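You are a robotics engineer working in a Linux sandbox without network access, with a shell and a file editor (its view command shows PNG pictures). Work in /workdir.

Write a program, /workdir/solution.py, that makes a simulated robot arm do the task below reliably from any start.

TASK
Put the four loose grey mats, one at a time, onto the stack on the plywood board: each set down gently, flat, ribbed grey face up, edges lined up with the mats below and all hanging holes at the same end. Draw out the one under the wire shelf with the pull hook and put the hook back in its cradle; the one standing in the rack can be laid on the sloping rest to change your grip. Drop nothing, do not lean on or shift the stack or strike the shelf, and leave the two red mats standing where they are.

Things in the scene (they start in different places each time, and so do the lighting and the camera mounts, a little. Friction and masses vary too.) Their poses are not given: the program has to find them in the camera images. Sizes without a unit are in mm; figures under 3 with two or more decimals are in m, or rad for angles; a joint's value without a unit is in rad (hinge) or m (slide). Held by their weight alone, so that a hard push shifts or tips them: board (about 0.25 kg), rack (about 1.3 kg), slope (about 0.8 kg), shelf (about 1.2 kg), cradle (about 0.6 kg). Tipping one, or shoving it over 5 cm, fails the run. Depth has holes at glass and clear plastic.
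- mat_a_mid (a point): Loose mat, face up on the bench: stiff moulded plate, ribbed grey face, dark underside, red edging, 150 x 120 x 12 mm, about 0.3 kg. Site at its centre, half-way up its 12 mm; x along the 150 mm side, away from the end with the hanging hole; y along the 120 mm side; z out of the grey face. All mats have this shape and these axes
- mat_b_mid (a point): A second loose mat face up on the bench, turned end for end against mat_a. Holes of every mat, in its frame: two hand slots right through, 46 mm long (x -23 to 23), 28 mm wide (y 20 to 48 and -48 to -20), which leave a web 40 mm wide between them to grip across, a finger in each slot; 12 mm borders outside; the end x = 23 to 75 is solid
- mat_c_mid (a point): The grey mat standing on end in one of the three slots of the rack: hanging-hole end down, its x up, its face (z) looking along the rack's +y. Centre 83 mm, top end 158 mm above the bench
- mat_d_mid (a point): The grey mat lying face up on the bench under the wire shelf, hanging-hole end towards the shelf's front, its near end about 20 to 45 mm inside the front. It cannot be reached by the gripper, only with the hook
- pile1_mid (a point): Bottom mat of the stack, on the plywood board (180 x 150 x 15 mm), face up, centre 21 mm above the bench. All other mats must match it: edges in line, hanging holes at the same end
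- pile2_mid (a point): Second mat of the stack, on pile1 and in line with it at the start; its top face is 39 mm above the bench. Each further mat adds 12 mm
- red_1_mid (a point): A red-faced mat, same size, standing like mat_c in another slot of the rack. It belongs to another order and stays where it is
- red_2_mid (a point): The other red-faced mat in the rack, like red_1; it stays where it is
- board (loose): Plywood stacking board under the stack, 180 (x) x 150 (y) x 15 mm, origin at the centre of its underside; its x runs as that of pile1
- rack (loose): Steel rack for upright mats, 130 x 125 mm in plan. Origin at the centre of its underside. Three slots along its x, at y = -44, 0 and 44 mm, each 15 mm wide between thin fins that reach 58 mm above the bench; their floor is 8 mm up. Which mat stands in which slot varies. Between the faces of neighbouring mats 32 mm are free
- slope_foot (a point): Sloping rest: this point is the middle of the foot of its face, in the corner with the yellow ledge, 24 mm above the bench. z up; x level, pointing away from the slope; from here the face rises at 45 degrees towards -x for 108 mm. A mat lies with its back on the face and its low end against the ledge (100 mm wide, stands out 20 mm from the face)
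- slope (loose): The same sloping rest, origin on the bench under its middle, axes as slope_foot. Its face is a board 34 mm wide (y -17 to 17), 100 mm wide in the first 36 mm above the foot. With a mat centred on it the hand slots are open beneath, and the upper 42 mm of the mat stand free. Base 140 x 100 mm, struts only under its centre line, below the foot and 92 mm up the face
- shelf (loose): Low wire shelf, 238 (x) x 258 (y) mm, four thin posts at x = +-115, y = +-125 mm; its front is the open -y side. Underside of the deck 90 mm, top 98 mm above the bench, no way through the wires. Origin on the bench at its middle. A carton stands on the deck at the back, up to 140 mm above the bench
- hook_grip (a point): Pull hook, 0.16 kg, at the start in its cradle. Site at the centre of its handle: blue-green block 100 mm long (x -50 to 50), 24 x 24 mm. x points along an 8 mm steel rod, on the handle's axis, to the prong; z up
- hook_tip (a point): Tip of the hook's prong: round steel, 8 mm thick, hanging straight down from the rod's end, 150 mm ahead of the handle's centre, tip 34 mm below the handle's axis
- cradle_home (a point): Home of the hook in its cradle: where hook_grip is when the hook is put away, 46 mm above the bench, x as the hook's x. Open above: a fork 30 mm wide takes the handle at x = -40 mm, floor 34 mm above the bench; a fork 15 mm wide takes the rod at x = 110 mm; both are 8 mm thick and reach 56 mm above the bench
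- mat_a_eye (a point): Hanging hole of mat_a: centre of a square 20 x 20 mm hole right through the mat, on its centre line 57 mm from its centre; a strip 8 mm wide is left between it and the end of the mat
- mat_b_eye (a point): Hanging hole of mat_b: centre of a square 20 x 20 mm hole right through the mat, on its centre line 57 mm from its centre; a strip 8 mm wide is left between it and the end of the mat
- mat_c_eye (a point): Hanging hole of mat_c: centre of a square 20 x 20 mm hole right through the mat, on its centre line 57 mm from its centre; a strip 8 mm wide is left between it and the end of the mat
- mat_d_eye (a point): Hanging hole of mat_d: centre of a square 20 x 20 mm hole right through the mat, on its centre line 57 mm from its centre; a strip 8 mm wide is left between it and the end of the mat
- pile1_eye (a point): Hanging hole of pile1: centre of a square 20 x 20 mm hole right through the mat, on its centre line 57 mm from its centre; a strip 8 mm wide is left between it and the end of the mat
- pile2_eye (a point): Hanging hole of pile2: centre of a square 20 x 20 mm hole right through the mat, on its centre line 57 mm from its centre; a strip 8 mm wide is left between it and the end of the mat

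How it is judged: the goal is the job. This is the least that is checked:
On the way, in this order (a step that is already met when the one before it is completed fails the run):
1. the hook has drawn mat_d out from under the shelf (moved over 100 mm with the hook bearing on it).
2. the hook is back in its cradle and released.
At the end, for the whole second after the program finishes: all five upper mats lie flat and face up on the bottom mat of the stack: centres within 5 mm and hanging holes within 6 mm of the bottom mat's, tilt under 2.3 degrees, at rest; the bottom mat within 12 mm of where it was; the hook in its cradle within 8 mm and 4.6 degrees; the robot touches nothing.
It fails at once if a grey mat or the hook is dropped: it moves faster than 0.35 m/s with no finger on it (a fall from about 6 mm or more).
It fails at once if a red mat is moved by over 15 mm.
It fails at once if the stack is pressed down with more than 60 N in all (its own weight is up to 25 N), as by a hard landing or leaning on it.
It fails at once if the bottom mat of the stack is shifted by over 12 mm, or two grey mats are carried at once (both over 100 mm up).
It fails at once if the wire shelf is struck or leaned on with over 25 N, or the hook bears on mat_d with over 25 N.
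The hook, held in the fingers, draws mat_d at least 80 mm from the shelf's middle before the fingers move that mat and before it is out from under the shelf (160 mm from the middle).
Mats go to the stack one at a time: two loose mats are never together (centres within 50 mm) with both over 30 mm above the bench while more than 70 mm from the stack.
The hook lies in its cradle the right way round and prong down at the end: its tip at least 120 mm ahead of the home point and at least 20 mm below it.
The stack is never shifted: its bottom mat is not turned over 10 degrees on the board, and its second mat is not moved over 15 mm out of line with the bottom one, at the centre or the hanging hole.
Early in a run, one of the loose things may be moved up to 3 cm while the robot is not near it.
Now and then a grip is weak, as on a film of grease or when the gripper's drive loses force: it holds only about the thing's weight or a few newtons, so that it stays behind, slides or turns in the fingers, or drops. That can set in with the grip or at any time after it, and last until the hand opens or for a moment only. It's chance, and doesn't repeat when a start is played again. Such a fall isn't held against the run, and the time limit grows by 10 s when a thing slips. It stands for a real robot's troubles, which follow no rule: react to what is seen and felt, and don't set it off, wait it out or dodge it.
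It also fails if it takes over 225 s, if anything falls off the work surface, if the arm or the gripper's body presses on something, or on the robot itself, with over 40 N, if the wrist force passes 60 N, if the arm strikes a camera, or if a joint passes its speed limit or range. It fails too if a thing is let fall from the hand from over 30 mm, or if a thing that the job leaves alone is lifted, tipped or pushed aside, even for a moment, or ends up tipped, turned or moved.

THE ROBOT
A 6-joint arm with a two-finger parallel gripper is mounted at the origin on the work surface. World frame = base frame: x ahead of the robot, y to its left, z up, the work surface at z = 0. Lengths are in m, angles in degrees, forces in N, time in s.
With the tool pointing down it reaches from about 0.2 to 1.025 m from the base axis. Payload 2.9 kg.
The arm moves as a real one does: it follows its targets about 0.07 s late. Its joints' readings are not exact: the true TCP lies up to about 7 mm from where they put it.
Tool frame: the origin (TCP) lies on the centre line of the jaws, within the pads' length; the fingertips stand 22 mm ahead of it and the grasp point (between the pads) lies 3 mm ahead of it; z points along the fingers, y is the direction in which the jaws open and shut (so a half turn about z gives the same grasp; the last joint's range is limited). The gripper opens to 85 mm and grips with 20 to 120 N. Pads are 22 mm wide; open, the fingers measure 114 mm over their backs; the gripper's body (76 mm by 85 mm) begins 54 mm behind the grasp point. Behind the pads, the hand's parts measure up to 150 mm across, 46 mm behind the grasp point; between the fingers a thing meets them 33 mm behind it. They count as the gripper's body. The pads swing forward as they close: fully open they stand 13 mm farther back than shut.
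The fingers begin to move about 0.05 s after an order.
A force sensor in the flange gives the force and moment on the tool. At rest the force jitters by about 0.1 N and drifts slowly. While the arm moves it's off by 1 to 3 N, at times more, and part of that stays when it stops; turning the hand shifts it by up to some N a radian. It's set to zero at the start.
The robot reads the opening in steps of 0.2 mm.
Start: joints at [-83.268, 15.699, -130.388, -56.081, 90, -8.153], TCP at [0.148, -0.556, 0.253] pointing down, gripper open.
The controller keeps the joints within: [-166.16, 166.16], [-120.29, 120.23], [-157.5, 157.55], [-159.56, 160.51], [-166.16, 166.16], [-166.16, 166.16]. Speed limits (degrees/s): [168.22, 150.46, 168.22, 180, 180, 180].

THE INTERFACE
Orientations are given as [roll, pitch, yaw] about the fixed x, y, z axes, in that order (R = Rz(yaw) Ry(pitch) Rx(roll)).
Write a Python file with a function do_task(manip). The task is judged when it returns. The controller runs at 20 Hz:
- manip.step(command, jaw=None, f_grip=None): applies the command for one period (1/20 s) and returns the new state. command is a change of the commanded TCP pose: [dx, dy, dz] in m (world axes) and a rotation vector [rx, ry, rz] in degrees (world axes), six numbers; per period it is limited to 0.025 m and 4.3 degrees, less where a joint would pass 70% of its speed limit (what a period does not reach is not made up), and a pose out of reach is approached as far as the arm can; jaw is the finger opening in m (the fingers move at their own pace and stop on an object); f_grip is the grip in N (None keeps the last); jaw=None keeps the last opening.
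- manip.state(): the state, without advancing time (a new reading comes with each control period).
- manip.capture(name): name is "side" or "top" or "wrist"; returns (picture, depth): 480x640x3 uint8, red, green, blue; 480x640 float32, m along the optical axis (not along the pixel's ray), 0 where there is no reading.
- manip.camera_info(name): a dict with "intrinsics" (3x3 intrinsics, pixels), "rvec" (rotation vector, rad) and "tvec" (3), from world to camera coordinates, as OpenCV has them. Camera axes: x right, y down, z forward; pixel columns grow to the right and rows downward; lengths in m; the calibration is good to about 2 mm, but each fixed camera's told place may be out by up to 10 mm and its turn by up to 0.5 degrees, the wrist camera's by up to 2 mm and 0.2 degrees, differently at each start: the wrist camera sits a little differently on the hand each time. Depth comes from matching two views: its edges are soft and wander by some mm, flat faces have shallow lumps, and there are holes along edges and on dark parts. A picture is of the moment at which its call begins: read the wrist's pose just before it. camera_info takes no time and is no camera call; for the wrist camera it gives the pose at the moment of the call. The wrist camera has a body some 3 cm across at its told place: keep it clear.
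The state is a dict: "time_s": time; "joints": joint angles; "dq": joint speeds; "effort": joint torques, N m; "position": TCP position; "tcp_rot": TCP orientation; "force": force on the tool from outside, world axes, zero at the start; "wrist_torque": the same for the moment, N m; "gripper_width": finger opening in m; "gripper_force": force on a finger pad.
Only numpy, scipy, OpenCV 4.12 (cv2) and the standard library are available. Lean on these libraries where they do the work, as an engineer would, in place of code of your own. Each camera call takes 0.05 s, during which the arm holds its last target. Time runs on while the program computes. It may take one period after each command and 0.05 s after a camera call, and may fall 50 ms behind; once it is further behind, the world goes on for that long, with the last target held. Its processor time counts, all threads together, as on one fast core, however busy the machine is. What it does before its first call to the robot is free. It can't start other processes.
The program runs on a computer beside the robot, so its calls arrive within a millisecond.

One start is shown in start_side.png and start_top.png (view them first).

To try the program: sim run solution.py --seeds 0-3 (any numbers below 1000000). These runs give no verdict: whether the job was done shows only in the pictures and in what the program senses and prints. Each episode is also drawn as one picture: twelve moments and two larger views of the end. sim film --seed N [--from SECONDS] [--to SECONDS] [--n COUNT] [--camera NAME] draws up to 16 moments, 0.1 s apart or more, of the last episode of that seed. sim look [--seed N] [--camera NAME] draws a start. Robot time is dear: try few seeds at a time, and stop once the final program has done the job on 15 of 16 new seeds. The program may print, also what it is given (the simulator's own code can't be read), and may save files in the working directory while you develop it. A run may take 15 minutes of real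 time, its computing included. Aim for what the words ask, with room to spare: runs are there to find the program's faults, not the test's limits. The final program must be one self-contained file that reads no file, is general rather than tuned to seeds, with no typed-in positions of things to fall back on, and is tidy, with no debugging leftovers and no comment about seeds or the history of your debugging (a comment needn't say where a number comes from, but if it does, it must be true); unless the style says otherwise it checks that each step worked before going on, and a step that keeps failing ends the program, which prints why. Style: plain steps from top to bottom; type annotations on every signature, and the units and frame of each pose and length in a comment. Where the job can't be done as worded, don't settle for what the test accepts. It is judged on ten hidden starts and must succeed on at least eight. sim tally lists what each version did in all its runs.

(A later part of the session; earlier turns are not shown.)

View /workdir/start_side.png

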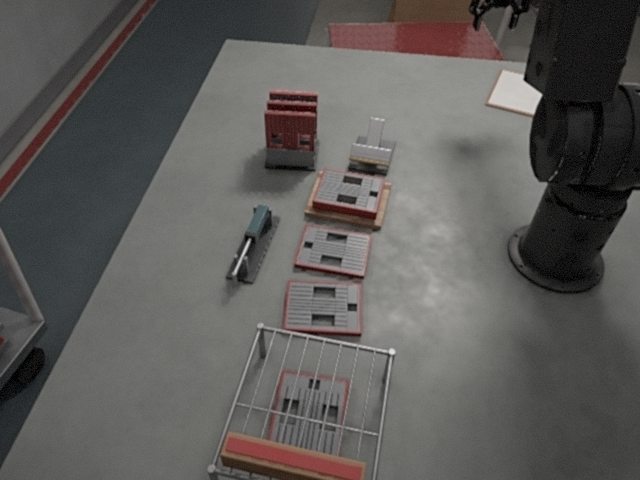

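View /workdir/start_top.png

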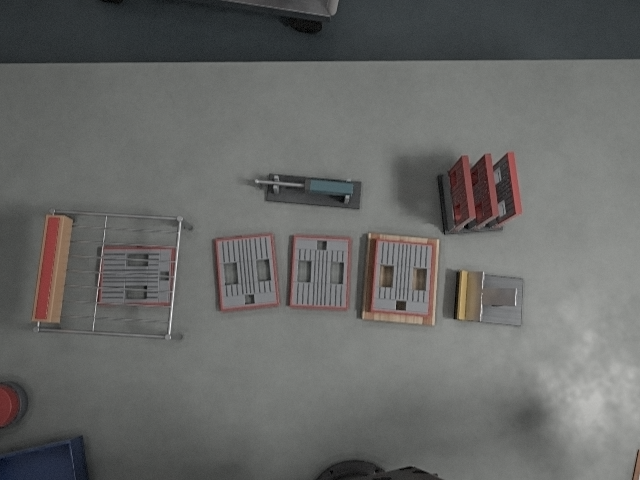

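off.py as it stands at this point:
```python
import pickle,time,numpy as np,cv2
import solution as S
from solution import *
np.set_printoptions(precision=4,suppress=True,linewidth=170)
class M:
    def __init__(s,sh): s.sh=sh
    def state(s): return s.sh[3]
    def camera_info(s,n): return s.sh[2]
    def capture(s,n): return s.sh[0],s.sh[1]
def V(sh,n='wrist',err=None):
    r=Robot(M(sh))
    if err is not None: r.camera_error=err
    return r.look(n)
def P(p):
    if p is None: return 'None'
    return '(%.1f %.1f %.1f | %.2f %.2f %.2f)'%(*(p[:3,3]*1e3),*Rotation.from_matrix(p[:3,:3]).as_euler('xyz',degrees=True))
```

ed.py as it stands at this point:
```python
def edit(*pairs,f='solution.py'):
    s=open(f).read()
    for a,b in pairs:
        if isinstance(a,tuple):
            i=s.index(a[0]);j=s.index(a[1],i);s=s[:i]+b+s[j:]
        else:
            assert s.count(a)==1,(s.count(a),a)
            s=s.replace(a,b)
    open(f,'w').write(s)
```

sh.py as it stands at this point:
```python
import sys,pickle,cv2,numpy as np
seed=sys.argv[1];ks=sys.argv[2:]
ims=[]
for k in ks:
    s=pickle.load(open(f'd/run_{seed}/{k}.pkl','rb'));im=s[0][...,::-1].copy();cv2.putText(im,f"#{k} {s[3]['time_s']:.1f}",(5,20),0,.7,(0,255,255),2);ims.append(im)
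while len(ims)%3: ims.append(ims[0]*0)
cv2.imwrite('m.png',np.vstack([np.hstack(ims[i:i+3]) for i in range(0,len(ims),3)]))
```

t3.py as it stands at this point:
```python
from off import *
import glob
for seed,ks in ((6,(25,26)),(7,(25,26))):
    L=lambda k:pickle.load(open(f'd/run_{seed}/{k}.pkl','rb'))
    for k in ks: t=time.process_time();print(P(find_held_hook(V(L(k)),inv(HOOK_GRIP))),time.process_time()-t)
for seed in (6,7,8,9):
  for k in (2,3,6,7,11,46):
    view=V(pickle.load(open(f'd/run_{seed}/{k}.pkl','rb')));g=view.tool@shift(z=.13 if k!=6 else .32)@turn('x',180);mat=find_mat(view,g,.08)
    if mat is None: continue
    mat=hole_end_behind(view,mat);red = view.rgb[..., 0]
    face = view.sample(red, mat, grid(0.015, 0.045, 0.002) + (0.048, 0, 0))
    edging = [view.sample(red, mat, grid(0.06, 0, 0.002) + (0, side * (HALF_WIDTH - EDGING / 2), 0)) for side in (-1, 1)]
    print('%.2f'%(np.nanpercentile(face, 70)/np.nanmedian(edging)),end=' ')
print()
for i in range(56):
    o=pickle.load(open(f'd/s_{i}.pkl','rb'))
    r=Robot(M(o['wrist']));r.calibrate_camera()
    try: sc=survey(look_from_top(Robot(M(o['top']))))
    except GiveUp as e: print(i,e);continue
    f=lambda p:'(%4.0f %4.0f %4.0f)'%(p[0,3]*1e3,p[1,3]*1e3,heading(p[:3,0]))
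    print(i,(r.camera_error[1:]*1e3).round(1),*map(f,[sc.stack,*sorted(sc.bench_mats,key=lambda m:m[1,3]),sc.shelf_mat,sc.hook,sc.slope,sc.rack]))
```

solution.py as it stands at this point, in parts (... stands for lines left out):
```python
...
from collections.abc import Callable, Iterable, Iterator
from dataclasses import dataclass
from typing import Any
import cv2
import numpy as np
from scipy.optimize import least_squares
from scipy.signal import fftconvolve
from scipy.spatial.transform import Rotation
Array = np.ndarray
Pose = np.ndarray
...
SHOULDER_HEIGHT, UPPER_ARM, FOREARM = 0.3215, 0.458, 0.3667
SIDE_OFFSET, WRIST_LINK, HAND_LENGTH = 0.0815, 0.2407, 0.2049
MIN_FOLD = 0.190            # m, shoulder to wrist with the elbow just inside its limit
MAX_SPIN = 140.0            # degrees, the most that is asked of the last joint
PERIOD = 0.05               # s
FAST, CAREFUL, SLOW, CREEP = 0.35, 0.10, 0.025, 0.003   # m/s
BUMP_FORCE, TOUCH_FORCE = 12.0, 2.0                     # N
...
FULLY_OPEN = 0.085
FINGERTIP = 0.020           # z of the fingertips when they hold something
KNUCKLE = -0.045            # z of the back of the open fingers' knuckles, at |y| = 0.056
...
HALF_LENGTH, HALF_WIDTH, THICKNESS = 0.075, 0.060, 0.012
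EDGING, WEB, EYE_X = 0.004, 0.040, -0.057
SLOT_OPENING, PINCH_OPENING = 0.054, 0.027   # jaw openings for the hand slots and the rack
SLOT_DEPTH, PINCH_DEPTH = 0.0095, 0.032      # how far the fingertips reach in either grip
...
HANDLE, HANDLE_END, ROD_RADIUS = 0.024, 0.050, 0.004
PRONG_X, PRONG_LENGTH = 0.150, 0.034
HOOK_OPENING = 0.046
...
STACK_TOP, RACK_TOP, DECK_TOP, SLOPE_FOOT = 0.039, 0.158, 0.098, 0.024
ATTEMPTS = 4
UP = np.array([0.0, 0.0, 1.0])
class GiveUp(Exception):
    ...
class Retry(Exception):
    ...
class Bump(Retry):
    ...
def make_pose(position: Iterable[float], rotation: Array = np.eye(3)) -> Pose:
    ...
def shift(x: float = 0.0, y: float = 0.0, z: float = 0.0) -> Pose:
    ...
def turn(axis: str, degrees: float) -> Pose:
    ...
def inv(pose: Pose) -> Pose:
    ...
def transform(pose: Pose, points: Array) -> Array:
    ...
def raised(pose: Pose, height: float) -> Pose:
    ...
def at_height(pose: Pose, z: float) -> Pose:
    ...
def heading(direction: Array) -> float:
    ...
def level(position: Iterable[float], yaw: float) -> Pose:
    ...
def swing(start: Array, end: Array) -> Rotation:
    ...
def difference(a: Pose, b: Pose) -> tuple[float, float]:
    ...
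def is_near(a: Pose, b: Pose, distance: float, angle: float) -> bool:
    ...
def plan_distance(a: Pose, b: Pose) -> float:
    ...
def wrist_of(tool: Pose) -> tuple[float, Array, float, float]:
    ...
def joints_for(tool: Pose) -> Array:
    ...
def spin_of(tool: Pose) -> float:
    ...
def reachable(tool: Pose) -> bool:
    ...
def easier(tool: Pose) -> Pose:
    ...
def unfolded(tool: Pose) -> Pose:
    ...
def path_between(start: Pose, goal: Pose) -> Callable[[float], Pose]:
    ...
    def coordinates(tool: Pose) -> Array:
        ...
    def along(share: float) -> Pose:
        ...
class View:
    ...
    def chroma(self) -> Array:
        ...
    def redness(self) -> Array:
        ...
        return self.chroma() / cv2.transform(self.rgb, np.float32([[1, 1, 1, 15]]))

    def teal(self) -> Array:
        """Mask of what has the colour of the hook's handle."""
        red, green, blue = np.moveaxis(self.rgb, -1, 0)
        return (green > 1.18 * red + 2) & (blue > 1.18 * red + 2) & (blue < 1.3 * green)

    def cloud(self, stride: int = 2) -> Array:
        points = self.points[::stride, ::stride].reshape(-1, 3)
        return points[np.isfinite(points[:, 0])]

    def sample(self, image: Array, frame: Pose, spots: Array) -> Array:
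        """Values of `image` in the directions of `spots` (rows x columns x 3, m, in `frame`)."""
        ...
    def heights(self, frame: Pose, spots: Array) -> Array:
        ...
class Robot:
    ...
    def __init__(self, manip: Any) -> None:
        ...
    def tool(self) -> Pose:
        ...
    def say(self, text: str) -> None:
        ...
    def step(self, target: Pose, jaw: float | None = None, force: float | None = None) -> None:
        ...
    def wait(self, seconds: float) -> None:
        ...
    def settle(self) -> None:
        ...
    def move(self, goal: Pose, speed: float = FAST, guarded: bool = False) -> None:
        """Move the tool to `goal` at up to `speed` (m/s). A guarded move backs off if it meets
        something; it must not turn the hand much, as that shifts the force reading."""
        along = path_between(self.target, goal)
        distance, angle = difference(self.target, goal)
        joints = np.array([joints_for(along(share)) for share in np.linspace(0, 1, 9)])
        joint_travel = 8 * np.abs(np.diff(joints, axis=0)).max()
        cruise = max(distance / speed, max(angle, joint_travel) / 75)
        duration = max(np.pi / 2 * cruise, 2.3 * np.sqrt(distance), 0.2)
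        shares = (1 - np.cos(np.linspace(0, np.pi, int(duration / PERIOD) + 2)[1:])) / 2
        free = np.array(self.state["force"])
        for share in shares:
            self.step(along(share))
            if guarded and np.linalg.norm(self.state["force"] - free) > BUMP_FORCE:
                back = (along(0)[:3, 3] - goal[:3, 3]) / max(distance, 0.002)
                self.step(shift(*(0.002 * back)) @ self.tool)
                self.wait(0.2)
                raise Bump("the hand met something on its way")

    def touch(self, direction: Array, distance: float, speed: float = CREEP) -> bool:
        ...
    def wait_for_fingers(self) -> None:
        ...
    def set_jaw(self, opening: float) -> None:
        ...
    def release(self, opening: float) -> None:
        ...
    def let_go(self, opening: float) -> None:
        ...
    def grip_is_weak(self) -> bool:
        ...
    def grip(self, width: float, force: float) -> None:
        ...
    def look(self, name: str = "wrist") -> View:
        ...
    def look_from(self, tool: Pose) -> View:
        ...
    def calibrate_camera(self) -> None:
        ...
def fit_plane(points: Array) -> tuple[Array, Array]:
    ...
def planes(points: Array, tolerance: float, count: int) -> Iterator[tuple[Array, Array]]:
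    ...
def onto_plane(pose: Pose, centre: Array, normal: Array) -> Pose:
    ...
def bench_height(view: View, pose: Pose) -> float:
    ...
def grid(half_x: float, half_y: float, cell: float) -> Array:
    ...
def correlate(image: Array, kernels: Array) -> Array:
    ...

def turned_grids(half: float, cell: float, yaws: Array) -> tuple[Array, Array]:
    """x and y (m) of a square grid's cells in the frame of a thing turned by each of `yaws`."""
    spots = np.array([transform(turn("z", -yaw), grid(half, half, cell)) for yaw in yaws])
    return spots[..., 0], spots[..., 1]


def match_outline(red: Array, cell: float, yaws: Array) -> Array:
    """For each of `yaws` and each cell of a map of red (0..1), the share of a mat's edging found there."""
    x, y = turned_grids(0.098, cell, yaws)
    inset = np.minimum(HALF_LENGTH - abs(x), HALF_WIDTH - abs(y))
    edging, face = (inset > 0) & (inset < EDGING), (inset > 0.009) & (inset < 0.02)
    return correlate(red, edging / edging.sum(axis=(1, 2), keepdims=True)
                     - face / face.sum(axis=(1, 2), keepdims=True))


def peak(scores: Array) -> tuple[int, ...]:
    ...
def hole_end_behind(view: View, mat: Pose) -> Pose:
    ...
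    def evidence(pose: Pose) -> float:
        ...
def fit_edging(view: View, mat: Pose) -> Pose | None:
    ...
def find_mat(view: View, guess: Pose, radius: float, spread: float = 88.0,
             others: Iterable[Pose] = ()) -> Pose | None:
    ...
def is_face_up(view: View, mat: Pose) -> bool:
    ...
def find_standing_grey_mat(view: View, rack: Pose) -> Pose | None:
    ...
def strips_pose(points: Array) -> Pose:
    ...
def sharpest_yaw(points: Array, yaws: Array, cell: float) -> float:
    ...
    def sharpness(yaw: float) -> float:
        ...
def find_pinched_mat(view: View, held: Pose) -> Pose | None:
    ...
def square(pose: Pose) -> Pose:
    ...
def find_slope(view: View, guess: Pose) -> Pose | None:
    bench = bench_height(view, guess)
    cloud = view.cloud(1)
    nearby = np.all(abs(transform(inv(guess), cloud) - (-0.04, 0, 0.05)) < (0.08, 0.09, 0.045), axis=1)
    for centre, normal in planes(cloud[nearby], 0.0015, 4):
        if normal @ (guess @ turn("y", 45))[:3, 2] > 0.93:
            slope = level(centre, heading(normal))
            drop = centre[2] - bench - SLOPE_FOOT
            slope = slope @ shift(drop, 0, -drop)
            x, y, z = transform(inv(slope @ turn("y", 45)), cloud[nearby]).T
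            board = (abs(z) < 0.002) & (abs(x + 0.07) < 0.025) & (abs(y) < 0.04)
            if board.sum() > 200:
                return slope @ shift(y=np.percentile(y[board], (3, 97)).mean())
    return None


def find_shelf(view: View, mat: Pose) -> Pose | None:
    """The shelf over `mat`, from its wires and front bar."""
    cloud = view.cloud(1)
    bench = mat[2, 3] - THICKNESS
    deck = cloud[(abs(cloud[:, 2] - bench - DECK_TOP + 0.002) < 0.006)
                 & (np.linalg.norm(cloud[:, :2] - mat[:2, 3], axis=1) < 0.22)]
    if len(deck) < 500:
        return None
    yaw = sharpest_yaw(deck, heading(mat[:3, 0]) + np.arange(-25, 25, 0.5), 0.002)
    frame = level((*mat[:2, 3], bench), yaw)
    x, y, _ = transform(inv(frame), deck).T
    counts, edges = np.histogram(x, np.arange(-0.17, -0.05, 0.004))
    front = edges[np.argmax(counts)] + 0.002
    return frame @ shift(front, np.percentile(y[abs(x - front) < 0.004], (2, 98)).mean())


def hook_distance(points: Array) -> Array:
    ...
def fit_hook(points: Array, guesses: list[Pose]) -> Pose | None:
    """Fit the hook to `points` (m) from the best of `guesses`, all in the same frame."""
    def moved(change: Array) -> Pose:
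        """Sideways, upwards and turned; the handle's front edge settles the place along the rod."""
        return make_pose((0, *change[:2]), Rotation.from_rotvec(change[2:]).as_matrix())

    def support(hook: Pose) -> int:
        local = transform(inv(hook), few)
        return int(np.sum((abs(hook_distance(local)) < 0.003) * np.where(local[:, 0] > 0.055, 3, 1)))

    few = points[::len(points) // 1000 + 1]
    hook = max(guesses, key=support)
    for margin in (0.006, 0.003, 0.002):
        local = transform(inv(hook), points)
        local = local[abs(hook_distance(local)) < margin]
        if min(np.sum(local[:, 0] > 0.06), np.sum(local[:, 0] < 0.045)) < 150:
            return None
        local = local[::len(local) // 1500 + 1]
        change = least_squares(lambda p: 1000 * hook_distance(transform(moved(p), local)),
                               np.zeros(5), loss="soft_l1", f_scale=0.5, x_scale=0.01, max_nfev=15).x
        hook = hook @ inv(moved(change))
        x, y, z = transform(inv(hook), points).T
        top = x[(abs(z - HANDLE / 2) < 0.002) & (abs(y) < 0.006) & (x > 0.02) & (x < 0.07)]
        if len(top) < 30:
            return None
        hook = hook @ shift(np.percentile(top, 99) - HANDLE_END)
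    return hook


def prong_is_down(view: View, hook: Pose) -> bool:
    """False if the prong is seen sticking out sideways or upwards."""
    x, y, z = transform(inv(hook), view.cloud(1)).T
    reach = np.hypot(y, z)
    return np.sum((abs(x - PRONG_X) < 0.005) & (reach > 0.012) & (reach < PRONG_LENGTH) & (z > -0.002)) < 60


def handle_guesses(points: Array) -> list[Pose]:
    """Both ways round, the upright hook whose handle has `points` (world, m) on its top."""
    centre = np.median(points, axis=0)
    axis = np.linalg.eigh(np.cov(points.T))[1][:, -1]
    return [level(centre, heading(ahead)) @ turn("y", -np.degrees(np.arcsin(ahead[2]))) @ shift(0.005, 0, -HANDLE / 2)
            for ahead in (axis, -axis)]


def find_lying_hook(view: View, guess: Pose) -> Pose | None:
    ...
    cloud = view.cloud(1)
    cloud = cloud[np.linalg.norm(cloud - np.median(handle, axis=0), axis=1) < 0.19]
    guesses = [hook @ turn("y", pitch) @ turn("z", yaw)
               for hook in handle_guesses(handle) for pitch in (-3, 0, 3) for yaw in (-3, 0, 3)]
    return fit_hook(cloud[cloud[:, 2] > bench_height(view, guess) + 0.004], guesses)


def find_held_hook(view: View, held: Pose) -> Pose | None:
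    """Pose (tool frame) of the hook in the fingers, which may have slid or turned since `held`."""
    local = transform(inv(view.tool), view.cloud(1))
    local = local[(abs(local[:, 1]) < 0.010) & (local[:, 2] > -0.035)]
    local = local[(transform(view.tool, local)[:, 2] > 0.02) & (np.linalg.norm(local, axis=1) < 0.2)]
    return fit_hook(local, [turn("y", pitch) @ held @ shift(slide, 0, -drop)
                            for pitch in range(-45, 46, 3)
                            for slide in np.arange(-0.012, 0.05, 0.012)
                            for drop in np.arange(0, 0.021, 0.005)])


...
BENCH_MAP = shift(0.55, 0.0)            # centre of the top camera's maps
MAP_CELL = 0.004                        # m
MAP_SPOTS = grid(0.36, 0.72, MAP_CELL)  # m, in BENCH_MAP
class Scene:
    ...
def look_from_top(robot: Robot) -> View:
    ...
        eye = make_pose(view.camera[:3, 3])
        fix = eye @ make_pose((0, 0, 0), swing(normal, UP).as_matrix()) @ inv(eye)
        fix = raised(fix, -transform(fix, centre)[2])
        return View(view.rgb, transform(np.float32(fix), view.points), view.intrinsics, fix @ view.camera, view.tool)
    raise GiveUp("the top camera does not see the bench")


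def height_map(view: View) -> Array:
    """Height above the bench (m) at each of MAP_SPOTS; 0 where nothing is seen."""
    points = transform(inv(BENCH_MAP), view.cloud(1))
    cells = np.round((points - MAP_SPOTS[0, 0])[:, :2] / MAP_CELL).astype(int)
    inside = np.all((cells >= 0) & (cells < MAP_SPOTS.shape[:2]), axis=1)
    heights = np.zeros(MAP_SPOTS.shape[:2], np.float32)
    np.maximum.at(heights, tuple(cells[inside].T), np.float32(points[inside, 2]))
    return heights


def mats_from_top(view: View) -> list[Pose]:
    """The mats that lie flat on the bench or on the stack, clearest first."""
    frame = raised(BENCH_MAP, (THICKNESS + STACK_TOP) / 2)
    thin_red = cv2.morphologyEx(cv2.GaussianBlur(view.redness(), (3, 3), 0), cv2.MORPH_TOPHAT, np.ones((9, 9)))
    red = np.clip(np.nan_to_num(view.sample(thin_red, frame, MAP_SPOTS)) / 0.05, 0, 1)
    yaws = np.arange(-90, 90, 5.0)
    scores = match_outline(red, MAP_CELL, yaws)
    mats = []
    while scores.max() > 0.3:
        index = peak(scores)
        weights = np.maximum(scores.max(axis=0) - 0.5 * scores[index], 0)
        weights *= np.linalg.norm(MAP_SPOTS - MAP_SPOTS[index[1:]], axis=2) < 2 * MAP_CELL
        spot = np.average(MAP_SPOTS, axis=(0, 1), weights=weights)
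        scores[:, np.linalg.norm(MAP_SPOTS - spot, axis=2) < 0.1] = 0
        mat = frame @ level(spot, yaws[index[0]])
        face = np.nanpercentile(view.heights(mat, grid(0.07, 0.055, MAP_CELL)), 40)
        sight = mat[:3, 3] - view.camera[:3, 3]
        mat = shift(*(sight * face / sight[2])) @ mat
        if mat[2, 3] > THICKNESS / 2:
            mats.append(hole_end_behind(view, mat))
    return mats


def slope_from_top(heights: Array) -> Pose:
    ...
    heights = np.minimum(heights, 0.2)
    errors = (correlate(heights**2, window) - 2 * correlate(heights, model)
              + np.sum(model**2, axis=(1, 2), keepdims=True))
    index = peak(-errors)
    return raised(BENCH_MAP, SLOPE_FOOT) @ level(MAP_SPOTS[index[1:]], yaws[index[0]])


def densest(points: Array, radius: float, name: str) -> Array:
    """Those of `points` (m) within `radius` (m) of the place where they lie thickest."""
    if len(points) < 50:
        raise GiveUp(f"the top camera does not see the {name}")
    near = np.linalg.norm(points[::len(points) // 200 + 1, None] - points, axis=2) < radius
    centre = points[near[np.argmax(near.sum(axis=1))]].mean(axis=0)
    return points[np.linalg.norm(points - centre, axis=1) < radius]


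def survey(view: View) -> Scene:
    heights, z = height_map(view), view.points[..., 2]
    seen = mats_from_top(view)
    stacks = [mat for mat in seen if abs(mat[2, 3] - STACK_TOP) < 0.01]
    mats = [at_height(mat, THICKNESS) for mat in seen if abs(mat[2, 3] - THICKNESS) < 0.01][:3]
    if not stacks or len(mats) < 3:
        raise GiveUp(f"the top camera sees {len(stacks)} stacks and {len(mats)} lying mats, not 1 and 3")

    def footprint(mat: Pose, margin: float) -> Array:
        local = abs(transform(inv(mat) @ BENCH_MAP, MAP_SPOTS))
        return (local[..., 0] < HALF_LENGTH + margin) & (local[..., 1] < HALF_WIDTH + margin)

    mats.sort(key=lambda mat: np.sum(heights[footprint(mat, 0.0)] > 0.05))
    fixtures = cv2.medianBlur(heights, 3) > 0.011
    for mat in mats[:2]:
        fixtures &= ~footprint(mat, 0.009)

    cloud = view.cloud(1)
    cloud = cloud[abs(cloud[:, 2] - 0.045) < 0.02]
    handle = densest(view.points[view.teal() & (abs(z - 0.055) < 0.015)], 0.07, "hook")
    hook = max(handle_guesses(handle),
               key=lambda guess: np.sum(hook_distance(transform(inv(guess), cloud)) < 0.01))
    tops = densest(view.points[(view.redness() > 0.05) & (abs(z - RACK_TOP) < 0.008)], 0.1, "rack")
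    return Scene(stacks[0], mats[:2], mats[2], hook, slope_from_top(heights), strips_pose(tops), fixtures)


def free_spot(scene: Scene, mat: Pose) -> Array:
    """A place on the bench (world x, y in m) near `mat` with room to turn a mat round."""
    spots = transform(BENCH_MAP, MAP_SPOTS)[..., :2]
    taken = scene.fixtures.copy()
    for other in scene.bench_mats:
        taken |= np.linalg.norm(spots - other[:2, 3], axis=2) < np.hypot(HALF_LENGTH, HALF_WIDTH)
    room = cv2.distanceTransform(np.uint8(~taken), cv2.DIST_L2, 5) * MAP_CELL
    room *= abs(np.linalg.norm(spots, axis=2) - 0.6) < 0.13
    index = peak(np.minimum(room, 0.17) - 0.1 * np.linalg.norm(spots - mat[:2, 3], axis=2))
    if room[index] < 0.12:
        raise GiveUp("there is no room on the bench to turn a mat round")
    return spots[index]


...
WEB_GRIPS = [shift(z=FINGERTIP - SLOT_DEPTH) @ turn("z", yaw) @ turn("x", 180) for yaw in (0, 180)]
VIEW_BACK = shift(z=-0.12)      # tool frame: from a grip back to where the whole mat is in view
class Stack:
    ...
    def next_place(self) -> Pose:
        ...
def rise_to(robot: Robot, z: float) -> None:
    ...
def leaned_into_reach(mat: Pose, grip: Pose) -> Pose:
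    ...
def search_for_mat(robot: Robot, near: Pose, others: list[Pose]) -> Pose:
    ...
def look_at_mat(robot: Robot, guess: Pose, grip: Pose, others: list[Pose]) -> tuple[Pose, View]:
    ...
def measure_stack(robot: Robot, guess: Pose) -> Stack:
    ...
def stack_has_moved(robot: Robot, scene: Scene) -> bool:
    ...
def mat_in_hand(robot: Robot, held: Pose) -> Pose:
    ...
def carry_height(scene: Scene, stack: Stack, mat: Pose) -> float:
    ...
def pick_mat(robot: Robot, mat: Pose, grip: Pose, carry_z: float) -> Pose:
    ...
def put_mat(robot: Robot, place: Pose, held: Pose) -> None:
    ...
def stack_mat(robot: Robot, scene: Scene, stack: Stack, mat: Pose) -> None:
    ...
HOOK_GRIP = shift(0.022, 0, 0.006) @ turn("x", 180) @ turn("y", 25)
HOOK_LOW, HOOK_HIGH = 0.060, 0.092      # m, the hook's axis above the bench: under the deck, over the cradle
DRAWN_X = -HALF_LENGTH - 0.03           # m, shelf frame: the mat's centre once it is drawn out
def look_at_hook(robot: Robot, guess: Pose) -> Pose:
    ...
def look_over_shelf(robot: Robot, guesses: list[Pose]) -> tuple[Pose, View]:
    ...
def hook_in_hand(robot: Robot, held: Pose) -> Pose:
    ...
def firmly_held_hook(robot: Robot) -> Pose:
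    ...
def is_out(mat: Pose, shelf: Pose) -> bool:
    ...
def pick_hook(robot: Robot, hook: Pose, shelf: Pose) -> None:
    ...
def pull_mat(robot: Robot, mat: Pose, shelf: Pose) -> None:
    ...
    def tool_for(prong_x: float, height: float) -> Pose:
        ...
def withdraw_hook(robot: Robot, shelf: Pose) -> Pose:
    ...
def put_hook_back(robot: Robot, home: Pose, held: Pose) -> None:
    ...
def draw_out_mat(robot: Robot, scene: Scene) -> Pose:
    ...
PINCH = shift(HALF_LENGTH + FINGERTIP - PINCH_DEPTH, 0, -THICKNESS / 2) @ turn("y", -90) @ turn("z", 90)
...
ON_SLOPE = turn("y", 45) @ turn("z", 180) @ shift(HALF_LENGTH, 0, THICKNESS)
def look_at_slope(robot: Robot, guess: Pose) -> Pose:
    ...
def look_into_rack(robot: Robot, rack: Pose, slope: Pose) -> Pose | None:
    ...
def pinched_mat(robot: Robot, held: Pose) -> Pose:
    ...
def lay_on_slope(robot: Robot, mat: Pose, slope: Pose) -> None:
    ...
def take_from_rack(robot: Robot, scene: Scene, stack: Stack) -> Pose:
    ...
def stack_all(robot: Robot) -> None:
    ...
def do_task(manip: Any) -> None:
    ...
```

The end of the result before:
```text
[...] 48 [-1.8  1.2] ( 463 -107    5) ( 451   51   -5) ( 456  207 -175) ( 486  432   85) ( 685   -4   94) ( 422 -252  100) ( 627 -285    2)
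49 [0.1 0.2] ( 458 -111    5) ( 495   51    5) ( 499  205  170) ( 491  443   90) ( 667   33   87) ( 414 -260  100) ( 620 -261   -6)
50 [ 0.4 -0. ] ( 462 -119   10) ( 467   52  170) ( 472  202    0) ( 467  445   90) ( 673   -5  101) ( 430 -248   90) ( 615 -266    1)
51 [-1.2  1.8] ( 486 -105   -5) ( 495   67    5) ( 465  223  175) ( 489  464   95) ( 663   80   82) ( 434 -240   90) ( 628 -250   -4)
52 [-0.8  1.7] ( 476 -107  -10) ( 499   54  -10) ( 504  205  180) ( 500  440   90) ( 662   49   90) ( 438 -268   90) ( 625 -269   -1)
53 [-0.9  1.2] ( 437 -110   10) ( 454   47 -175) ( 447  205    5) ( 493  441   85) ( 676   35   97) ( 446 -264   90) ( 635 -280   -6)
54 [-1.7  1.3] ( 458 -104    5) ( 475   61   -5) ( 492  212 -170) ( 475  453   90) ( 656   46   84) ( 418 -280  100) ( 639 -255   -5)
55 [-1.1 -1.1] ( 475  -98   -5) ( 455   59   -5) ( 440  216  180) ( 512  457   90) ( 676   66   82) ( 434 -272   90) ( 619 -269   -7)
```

```bash
cd /workdir; cat > t4.py <<'E'
from off import *
ims=[]
for i in (21,25,34,36,41,42,23,39,15,13,7,0):
    o=pickle.load(open(f'd/s_{i}.pkl','rb'));v=look_from_top(Robot(M(o['top'])))
    z=v.points[...,2];m=(abs(z-.056)<.008)&(abs(v.points[...,0]-.66)<.06)&(abs(v.points[...,1]-.04)<.1)
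    print(i,np.median(v.rgb[m],axis=0),np.median(v.rgb[abs(z)<.005],axis=0),m.sum())
    ims.append(cv2.resize(o['top'][0][140:250,240:560,::-1],None,fx=2,fy=2))
cv2.imwrite('m.png',np.vstack([np.hstack(ims[i:i+3]) for i in range(0,12,3)]))
E
python3 t4.py
```

View /workdir/m.png

```text
21 [ 91. 105. 109.] [116. 117. 116.] 451
25 [102. 120. 126.] [131. 131. 131.] 454
34 [ 88. 103. 108.] [122. 119. 120.] 498
36 [100. 114. 119.] [107. 109. 110.] 409
41 [108. 117. 120.] [123. 120. 122.] 435
42 [ 92. 106. 111.] [120. 118. 119.] 476
23 [ 97. 114. 119.] [123. 125. 123.] 450
39 [ 82.  98. 103.] [114. 115. 112.] 414
15 [ 98. 116. 119.] [130. 131. 127.] 498
13 [72. 90. 94.] [118. 121. 121.] 418
7 [ 90. 109. 115.] [127. 125. 128.] 464
0 [ 75.  97. 102.] [133. 135. 134.] 485
```

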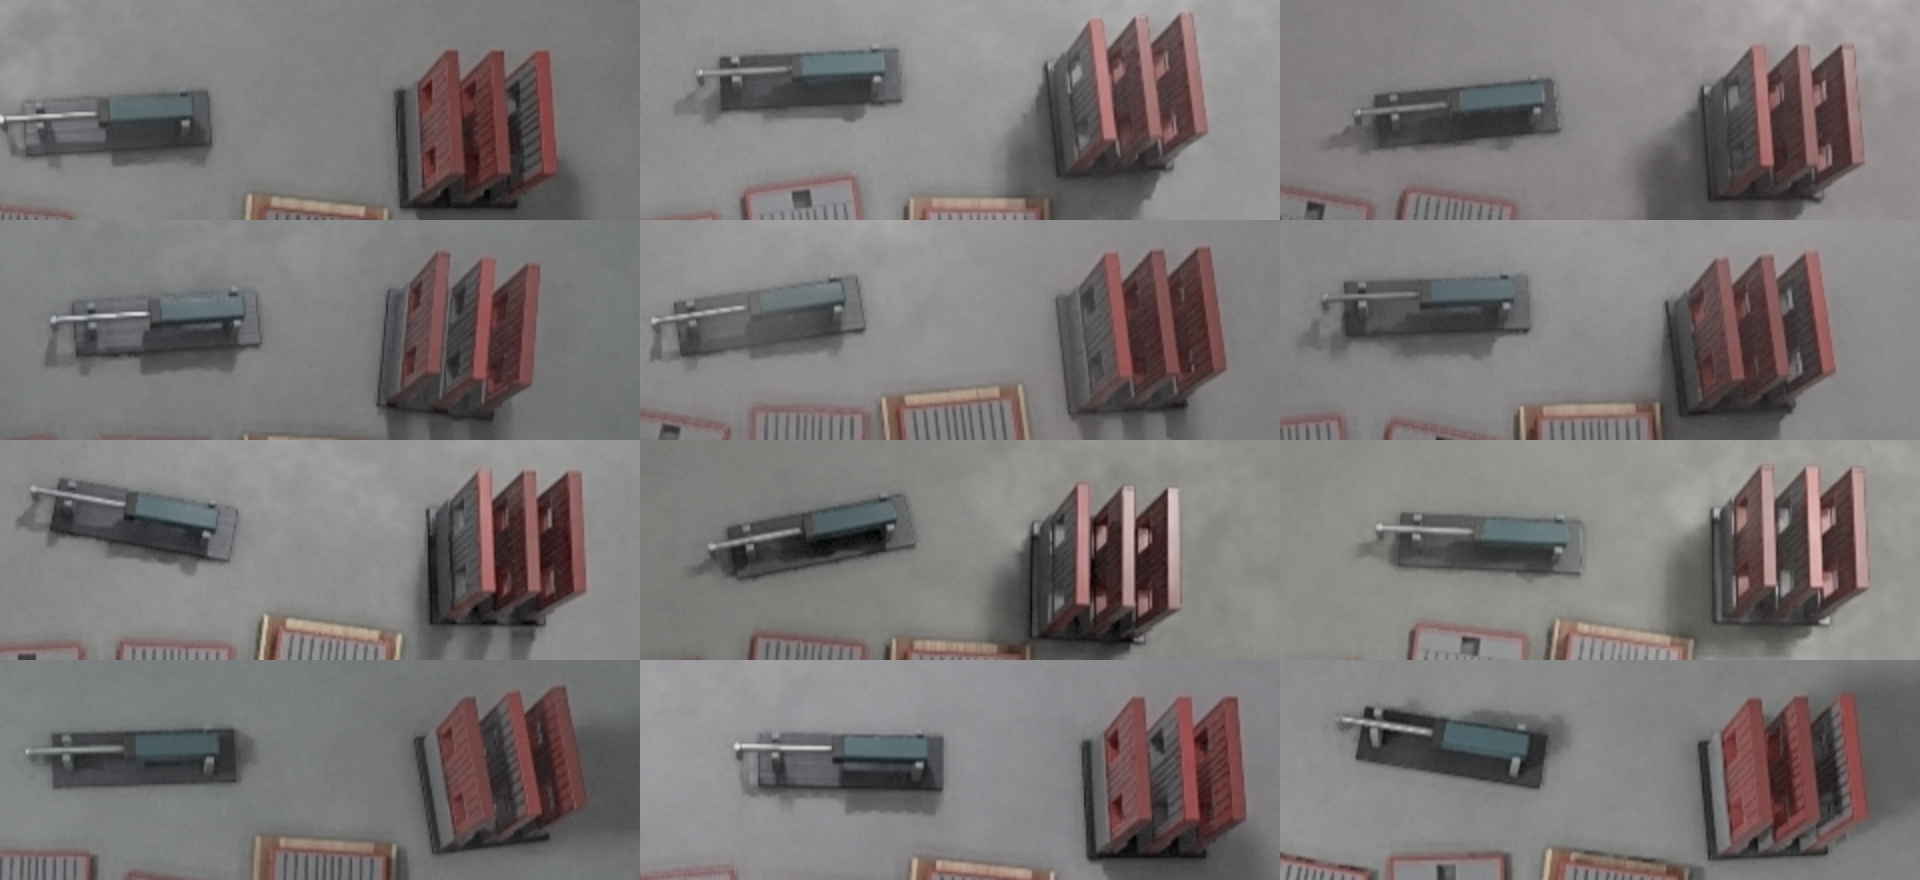

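```bash
cd /workdir; cat > e.py <<'E'
from ed import edit
edit((("    def teal(","    def cloud("),""),
(("def handle_guesses","def find_held_hook"),'''def match_hook(heights: Array, frame: Pose, spots: Array, cell: float) -> Pose:
    """Level pose, in `frame`'s plane, where a height map shows the handle and the rod standing free."""
    yaws, middle = np.arange(-180, 180, 4.0), 0.05
    x, y = turned_grids(0.11, cell, yaws)
    kernels = np.zeros_like(x)
    for length, half_width in ((abs(x + middle) < HANDLE_END, HANDLE / 2), (abs(x - middle) < 0.048, ROD_RADIUS)):
        ridge, flanks = length & (abs(y) < half_width), length & (abs(abs(y) - half_width - 0.013) < 0.006)
        kernels += shares(ridge) - shares(flanks)
    index = peak(correlate((heights > 0.018) & (heights < 0.07), kernels))
    return frame @ level(spots[index[1:]], yaws[index[0]]) @ shift(-middle)


def find_lying_hook(view: View, guess: Pose) -> Pose | None:
    """The hook near `guess`, in its cradle or on the bench."""
    cell = 0.003
    bench = at_height(level(guess[:3, 3], heading(guess[:3, 0])), bench_height(view, guess)) @ shift(0.05)
    spots, cloud = grid(0.2, 0.15, cell), view.cloud(1)
    cloud = cloud[abs(cloud[:, 2] - bench[2, 3] - 0.038) < 0.034]
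    flat = match_hook(height_map(cloud, bench, spots, cell), bench, spots, cell)
    cloud = cloud[np.all(abs(transform(inv(flat), cloud)[:, :2] - (0.05, 0)) < (0.12, 0.02), axis=1)]
    return fit_hook(cloud, [flat @ shift(z=height) @ turn("y", pitch)
                            for height in np.arange(0.012, 0.06, 0.002) for pitch in range(-14, 15, 2)])


'''),
('''    return correlate(red, edging / edging.sum(axis=(1, 2), keepdims=True)
                     - face / face.sum(axis=(1, 2), keepdims=True))
''','''    return correlate(red, shares(edging) - shares(face))
'''),
('''def match_outline(''','''def shares(masks: Array) -> Array:
    """Each of `masks` scaled to sum to 1."""
    return masks / masks.sum(axis=(1, 2), keepdims=True)


def height_map(points: Array, frame: Pose, spots: Array, cell: float) -> Array:
    """Greatest z (m, in `frame`) of `points` (world) at each of `spots`; 0 where there are none."""
    points = transform(inv(frame), points)
    cells = np.round((points - spots[0, 0])[:, :2] / cell).astype(int)
    inside = np.all((cells >= 0) & (cells < spots.shape[:2]), axis=1)
    heights = np.zeros(spots.shape[:2], np.float32)
    np.maximum.at(heights, tuple(cells[inside].T), np.float32(points[inside, 2]))
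    return heights


def match_outline('''),
(("def height_map(view","def mats_from_top"),""),
("        shares = (1 - np.cos","        progress = (1 - np.cos") if False else ("        shares = (1 - np.cos","        progress = (1 - np.cos"),
("for share in shares:","for share in progress:"),
("    heights, z = height_map(view), view.points[..., 2]\n","    cloud = view.cloud(1)\n    heights = height_map(cloud, BENCH_MAP, MAP_SPOTS, MAP_CELL)\n"),
(("    cloud = view.cloud(1)\n    cloud = cloud[abs(cloud[:, 2] - 0.045)","\n\n\ndef free_spot"),'''    hook = match_hook(heights, BENCH_MAP, MAP_SPOTS, MAP_CELL)
    return Scene(stacks[0], mats[:2], mats[2], hook, slope_from_top(heights), rack_from_top(cloud), fixtures)'''),
(("def densest","def survey"),'''def rack_from_top(cloud: Array) -> Pose:
    """The standing mats' top ends: the place where most of `cloud` (world, m) is at their height."""
    points = cloud[abs(cloud[:, 2] - RACK_TOP) < 0.008]
    if len(points) < 100:
        raise GiveUp("the top camera does not see the rack")
    near = np.linalg.norm(points[::len(points) // 200 + 1, None] - points, axis=2) < 0.1
    centre = points[near[np.argmax(near.sum(axis=1))]].mean(axis=0)
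    return strips_pose(points[np.linalg.norm(points - centre, axis=1) < 0.1])


'''),
("    few = points[::len(points) // 1000 + 1]\n","    few = points[::len(points) // 1000 + 1]\n"),
)
E
python3 e.py; cat > t5.py <<'E'
from off import *
for seed,ks in ((6,(21,27,35)),(7,(21,27,35)),(8,(21,23,33)),(9,(21,23,33)),(1,(15,22)),(2,(15,22))):
    L=lambda k:pickle.load(open(f'd/run_{seed}/{k}.pkl','rb'))
    for k in ks:
        v=V(L(k));t=time.process_time();h=find_lying_hook(v,v.tool@turn('x',180)@shift(-.04));print(seed,k,P(h),h is not None and prong_is_down(v,h),round(time.process_time()-t,2))
for i in range(56):
    o=pickle.load(open(f'd/s_{i}.pkl','rb'))
    v=look_from_top(Robot(M(o['top'])))
    cap=[];c0=S.correlate
    S.correlate=lambda a,b:(cap.append(c0(a,b)),cap[-1])[1]
    sc=survey(v);S.correlate=c0
    m=[c for c in cap if len(c)==90][0].max(0);b=m.max();ix=peak(m);m[np.linalg.norm(MAP_SPOTS-MAP_SPOTS[ix],axis=2)<.12]=0
    f=lambda p:'(%4.0f %4.0f %4.0f)'%(p[0,3]*1e3,p[1,3]*1e3,heading(p[:3,0]))
    print(i,'%.2f/%.2f'%(b,m.max()),*map(f,[sc.hook,sc.slope,sc.rack]),end='\n' if i%2 else '   |  ')
E
python3 t5.py
```

```text
6 21 (650.0 21.5 52.5 | 0.05 0.21 88.74) True 1.8
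6 27 (533.2 73.0 22.8 | -0.62 -6.15 93.01) True 1.43
6 35 (649.9 22.2 52.6 | -0.78 0.26 88.72) True 1.14
7 21 (676.9 9.6 51.0 | -0.18 0.33 90.63) True 0.79
7 27 (457.0 65.4 20.4 | -1.53 -6.14 88.53) True 0.82
7 35 (677.2 10.1 51.0 | -0.52 0.33 90.51) True 0.8
8 21 (666.2 62.2 51.7 | -0.83 0.23 88.89) True 0.91
8 23 (522.1 160.5 22.2 | -0.77 -6.11 101.44) True 0.89
8 33 (666.8 62.5 51.7 | -0.79 0.22 89.09) True 0.8
9 21 (678.1 28.6 52.3 | -1.11 0.15 92.25) True 0.84
9 23 (545.8 142.4 22.8 | 0.03 -6.38 90.84) True 0.86
9 33 (678.7 29.1 52.3 | -0.24 0.11 92.43) True 1.42
1 15 (666.2 43.2 51.6 | -0.52 0.20 82.33) True 1.21
1 22 (665.1 45.2 51.6 | -0.94 0.23 81.63) True 0.77
2 15 (660.9 43.4 51.9 | -0.54 0.09 81.04) True 0.79
2 22 (661.5 44.7 52.0 | -0.67 0.11 81.02) True 0.95
0 1.55/1.02 ( 697   27   80) ( 446 -268   90) ( 635 -287    3)   |  1 1.56/1.04 ( 665   55   80) ( 446 -248   80) ( 619 -250   -1)
2 1.61/1.00 ( 669   47   80) ( 446 -256   90) ( 628 -274    5)   |  3 1.65/0.91 ( 683   74   96) ( 446 -280   90) ( 627 -282   -3)
4 1.67/1.13 ( 655   23  100) ( 430 -280   90) ( 626 -260    1)   |  5 1.65/0.95 ( 673   39   80) ( 418 -280  100) ( 618 -266    4)
6 1.74/0.90 ( 648   30   88) ( 426 -252   90) ( 624 -255   -4)   |  7 1.65/0.92 ( 672   10   92) ( 418 -248   90) ( 632 -276    3)
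8 1.73/1.02 ( 672   58   88) ( 426 -288   90) ( 633 -259   -3)   |  9 1.59/0.99 ( 684   42   88) ( 458 -268   80) ( 640 -268    6)
10 1.72/1.01 ( 673   27   80) ( 426 -284   90) ( 636 -282   -3)   |  11 1.64/1.11 ( 677   34   84) ( 430 -268  100) ( 625 -248    1)
12 1.63/0.94 ( 680   50   92) ( 418 -280   90) ( 618 -262    6)   |  13 1.68/0.96 ( 676   74   92) ( 434 -260   90) ( 632 -272    6)
14 1.60/0.95 ( 659   74   96) ( 438 -232   90) ( 626 -255    2)   |  15 1.54/1.02 ( 668    6   88) ( 430 -268   90) ( 646 -271   -0)
16 1.62/1.03 ( 645   83   80) ( 434 -276   90) ( 617 -250   -0)   |  17 1.60/0.91 ( 656   26   92) ( 418 -244   90) ( 618 -273    1)
18 1.49/1.00 ( 685   27   80) ( 438 -272  100) ( 635 -281    4)   |  19 1.59/1.01 ( 661   59   80) ( 450 -252   90) ( 647 -275    4)
20 1.67/1.06 ( 675   55  100) ( 434 -256   90) ( 623 -266    0)   |  21 1.63/1.08 ( 668   74   92) ( 434 -256   90) ( 629 -266   -0)
22 1.63/0.97 ( 689   54   84) ( 430 -248   90) ( 632 -275   -6)   |  23 1.63/1.00 ( 677   55   80) ( 438 -272   90) ( 629 -290   -0)
24 1.60/1.15 ( 653   86   84) ( 442 -260   90) ( 619 -252    2)   |  25 1.58/0.90 ( 684   34   92) ( 438 -284   90) ( 627 -265    5)
26 1.73/0.96 ( 657   70   84) ( 426 -256   90) ( 628 -280    2)   |  27 1.71/0.98 ( 684   78   92) ( 434 -240   80) ( 635 -256   -7)
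28 1.57/0.95 ( 681   79   80) ( 418 -276  100) ( 617 -268   -2)   |  29 1.58/1.03 ( 681   62   84) ( 426 -260   90) ( 645 -248    0)
30 1.64/0.95 ( 651   79  100) ( 430 -276   80) ( 632 -280   -5)   |  31 1.69/0.94 ( 661   86   84) ( 414 -268  100) ( 640 -253    3)
32 1.68/0.99 ( 664   58   92) ( 438 -248  100) ( 626 -254   -7)   |  33 1.73/0.96 ( 677   67   80) ( 426 -256   90) ( 628 -268    6)
34 1.58/0.96 ( 667   19  100) ( 426 -280   90) ( 631 -282    1)   |  35 1.74/0.97 ( 651   54   96) ( 418 -284  100) ( 622 -263   -0)
36 1.73/0.92 ( 675   14   96) ( 438 -292   90) ( 636 -253   -5)   |  37 1.62/1.01 ( 664   58   88) ( 426 -276   90) ( 633 -268   -1)
38 1.52/0.93 ( 669   27   80) ( 426 -280   90) ( 635 -262    2)   |  39 1.65/0.91 ( 683   19  100) ( 430 -280  100) ( 619 -248   -2)
40 1.70/0.97 ( 660   10   92) ( 422 -272   90) ( 619 -281    1)   |  41 1.67/0.97 ( 663   83  100) ( 442 -284   90) ( 616 -273    4)
42 1.58/0.96 ( 684   42   92) ( 430 -272   90) ( 634 -258    6)   |  43 1.68/0.93 ( 649   46   84) ( 430 -260   90) ( 628 -265    2)
44 1.61/0.92 ( 691   78   96) ( 426 -276  100) ( 625 -281   -4)   |  45 1.73/1.05 ( 652   86   92) ( 442 -264   90) ( 626 -282    2)
46 1.67/0.96 ( 665   34   84) ( 430 -252   90) ( 621 -276   -6)   |  47 1.76/0.96 ( 656   18   88) ( 446 -232   90) ( 626 -255   -0)
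48 1.63/1.00 ( 692   10   92) ( 422 -252  100) ( 627 -285    2)   |  49 1.61/0.96 ( 676   50   88) ( 414 -260  100) ( 620 -261   -6)
50 1.67/0.98 ( 683   10   96) ( 430 -248   90) ( 615 -266    1)   |  51 1.64/1.08 ( 673   83   80) ( 434 -240   90) ( 628 -250   -4)
52 1.71/1.02 ( 672   54   92) ( 438 -268   90) ( 625 -269   -1)   |  53 1.60/0.96 ( 683   38   96) ( 446 -264   90) ( 635 -280   -6)
54 1.67/0.96 ( 661   42   84) ( 418 -280  100) ( 639 -255   -5)   |  55 1.59/0.97 ( 685   75   80) ( 434 -272   90) ( 619 -269   -7)
```

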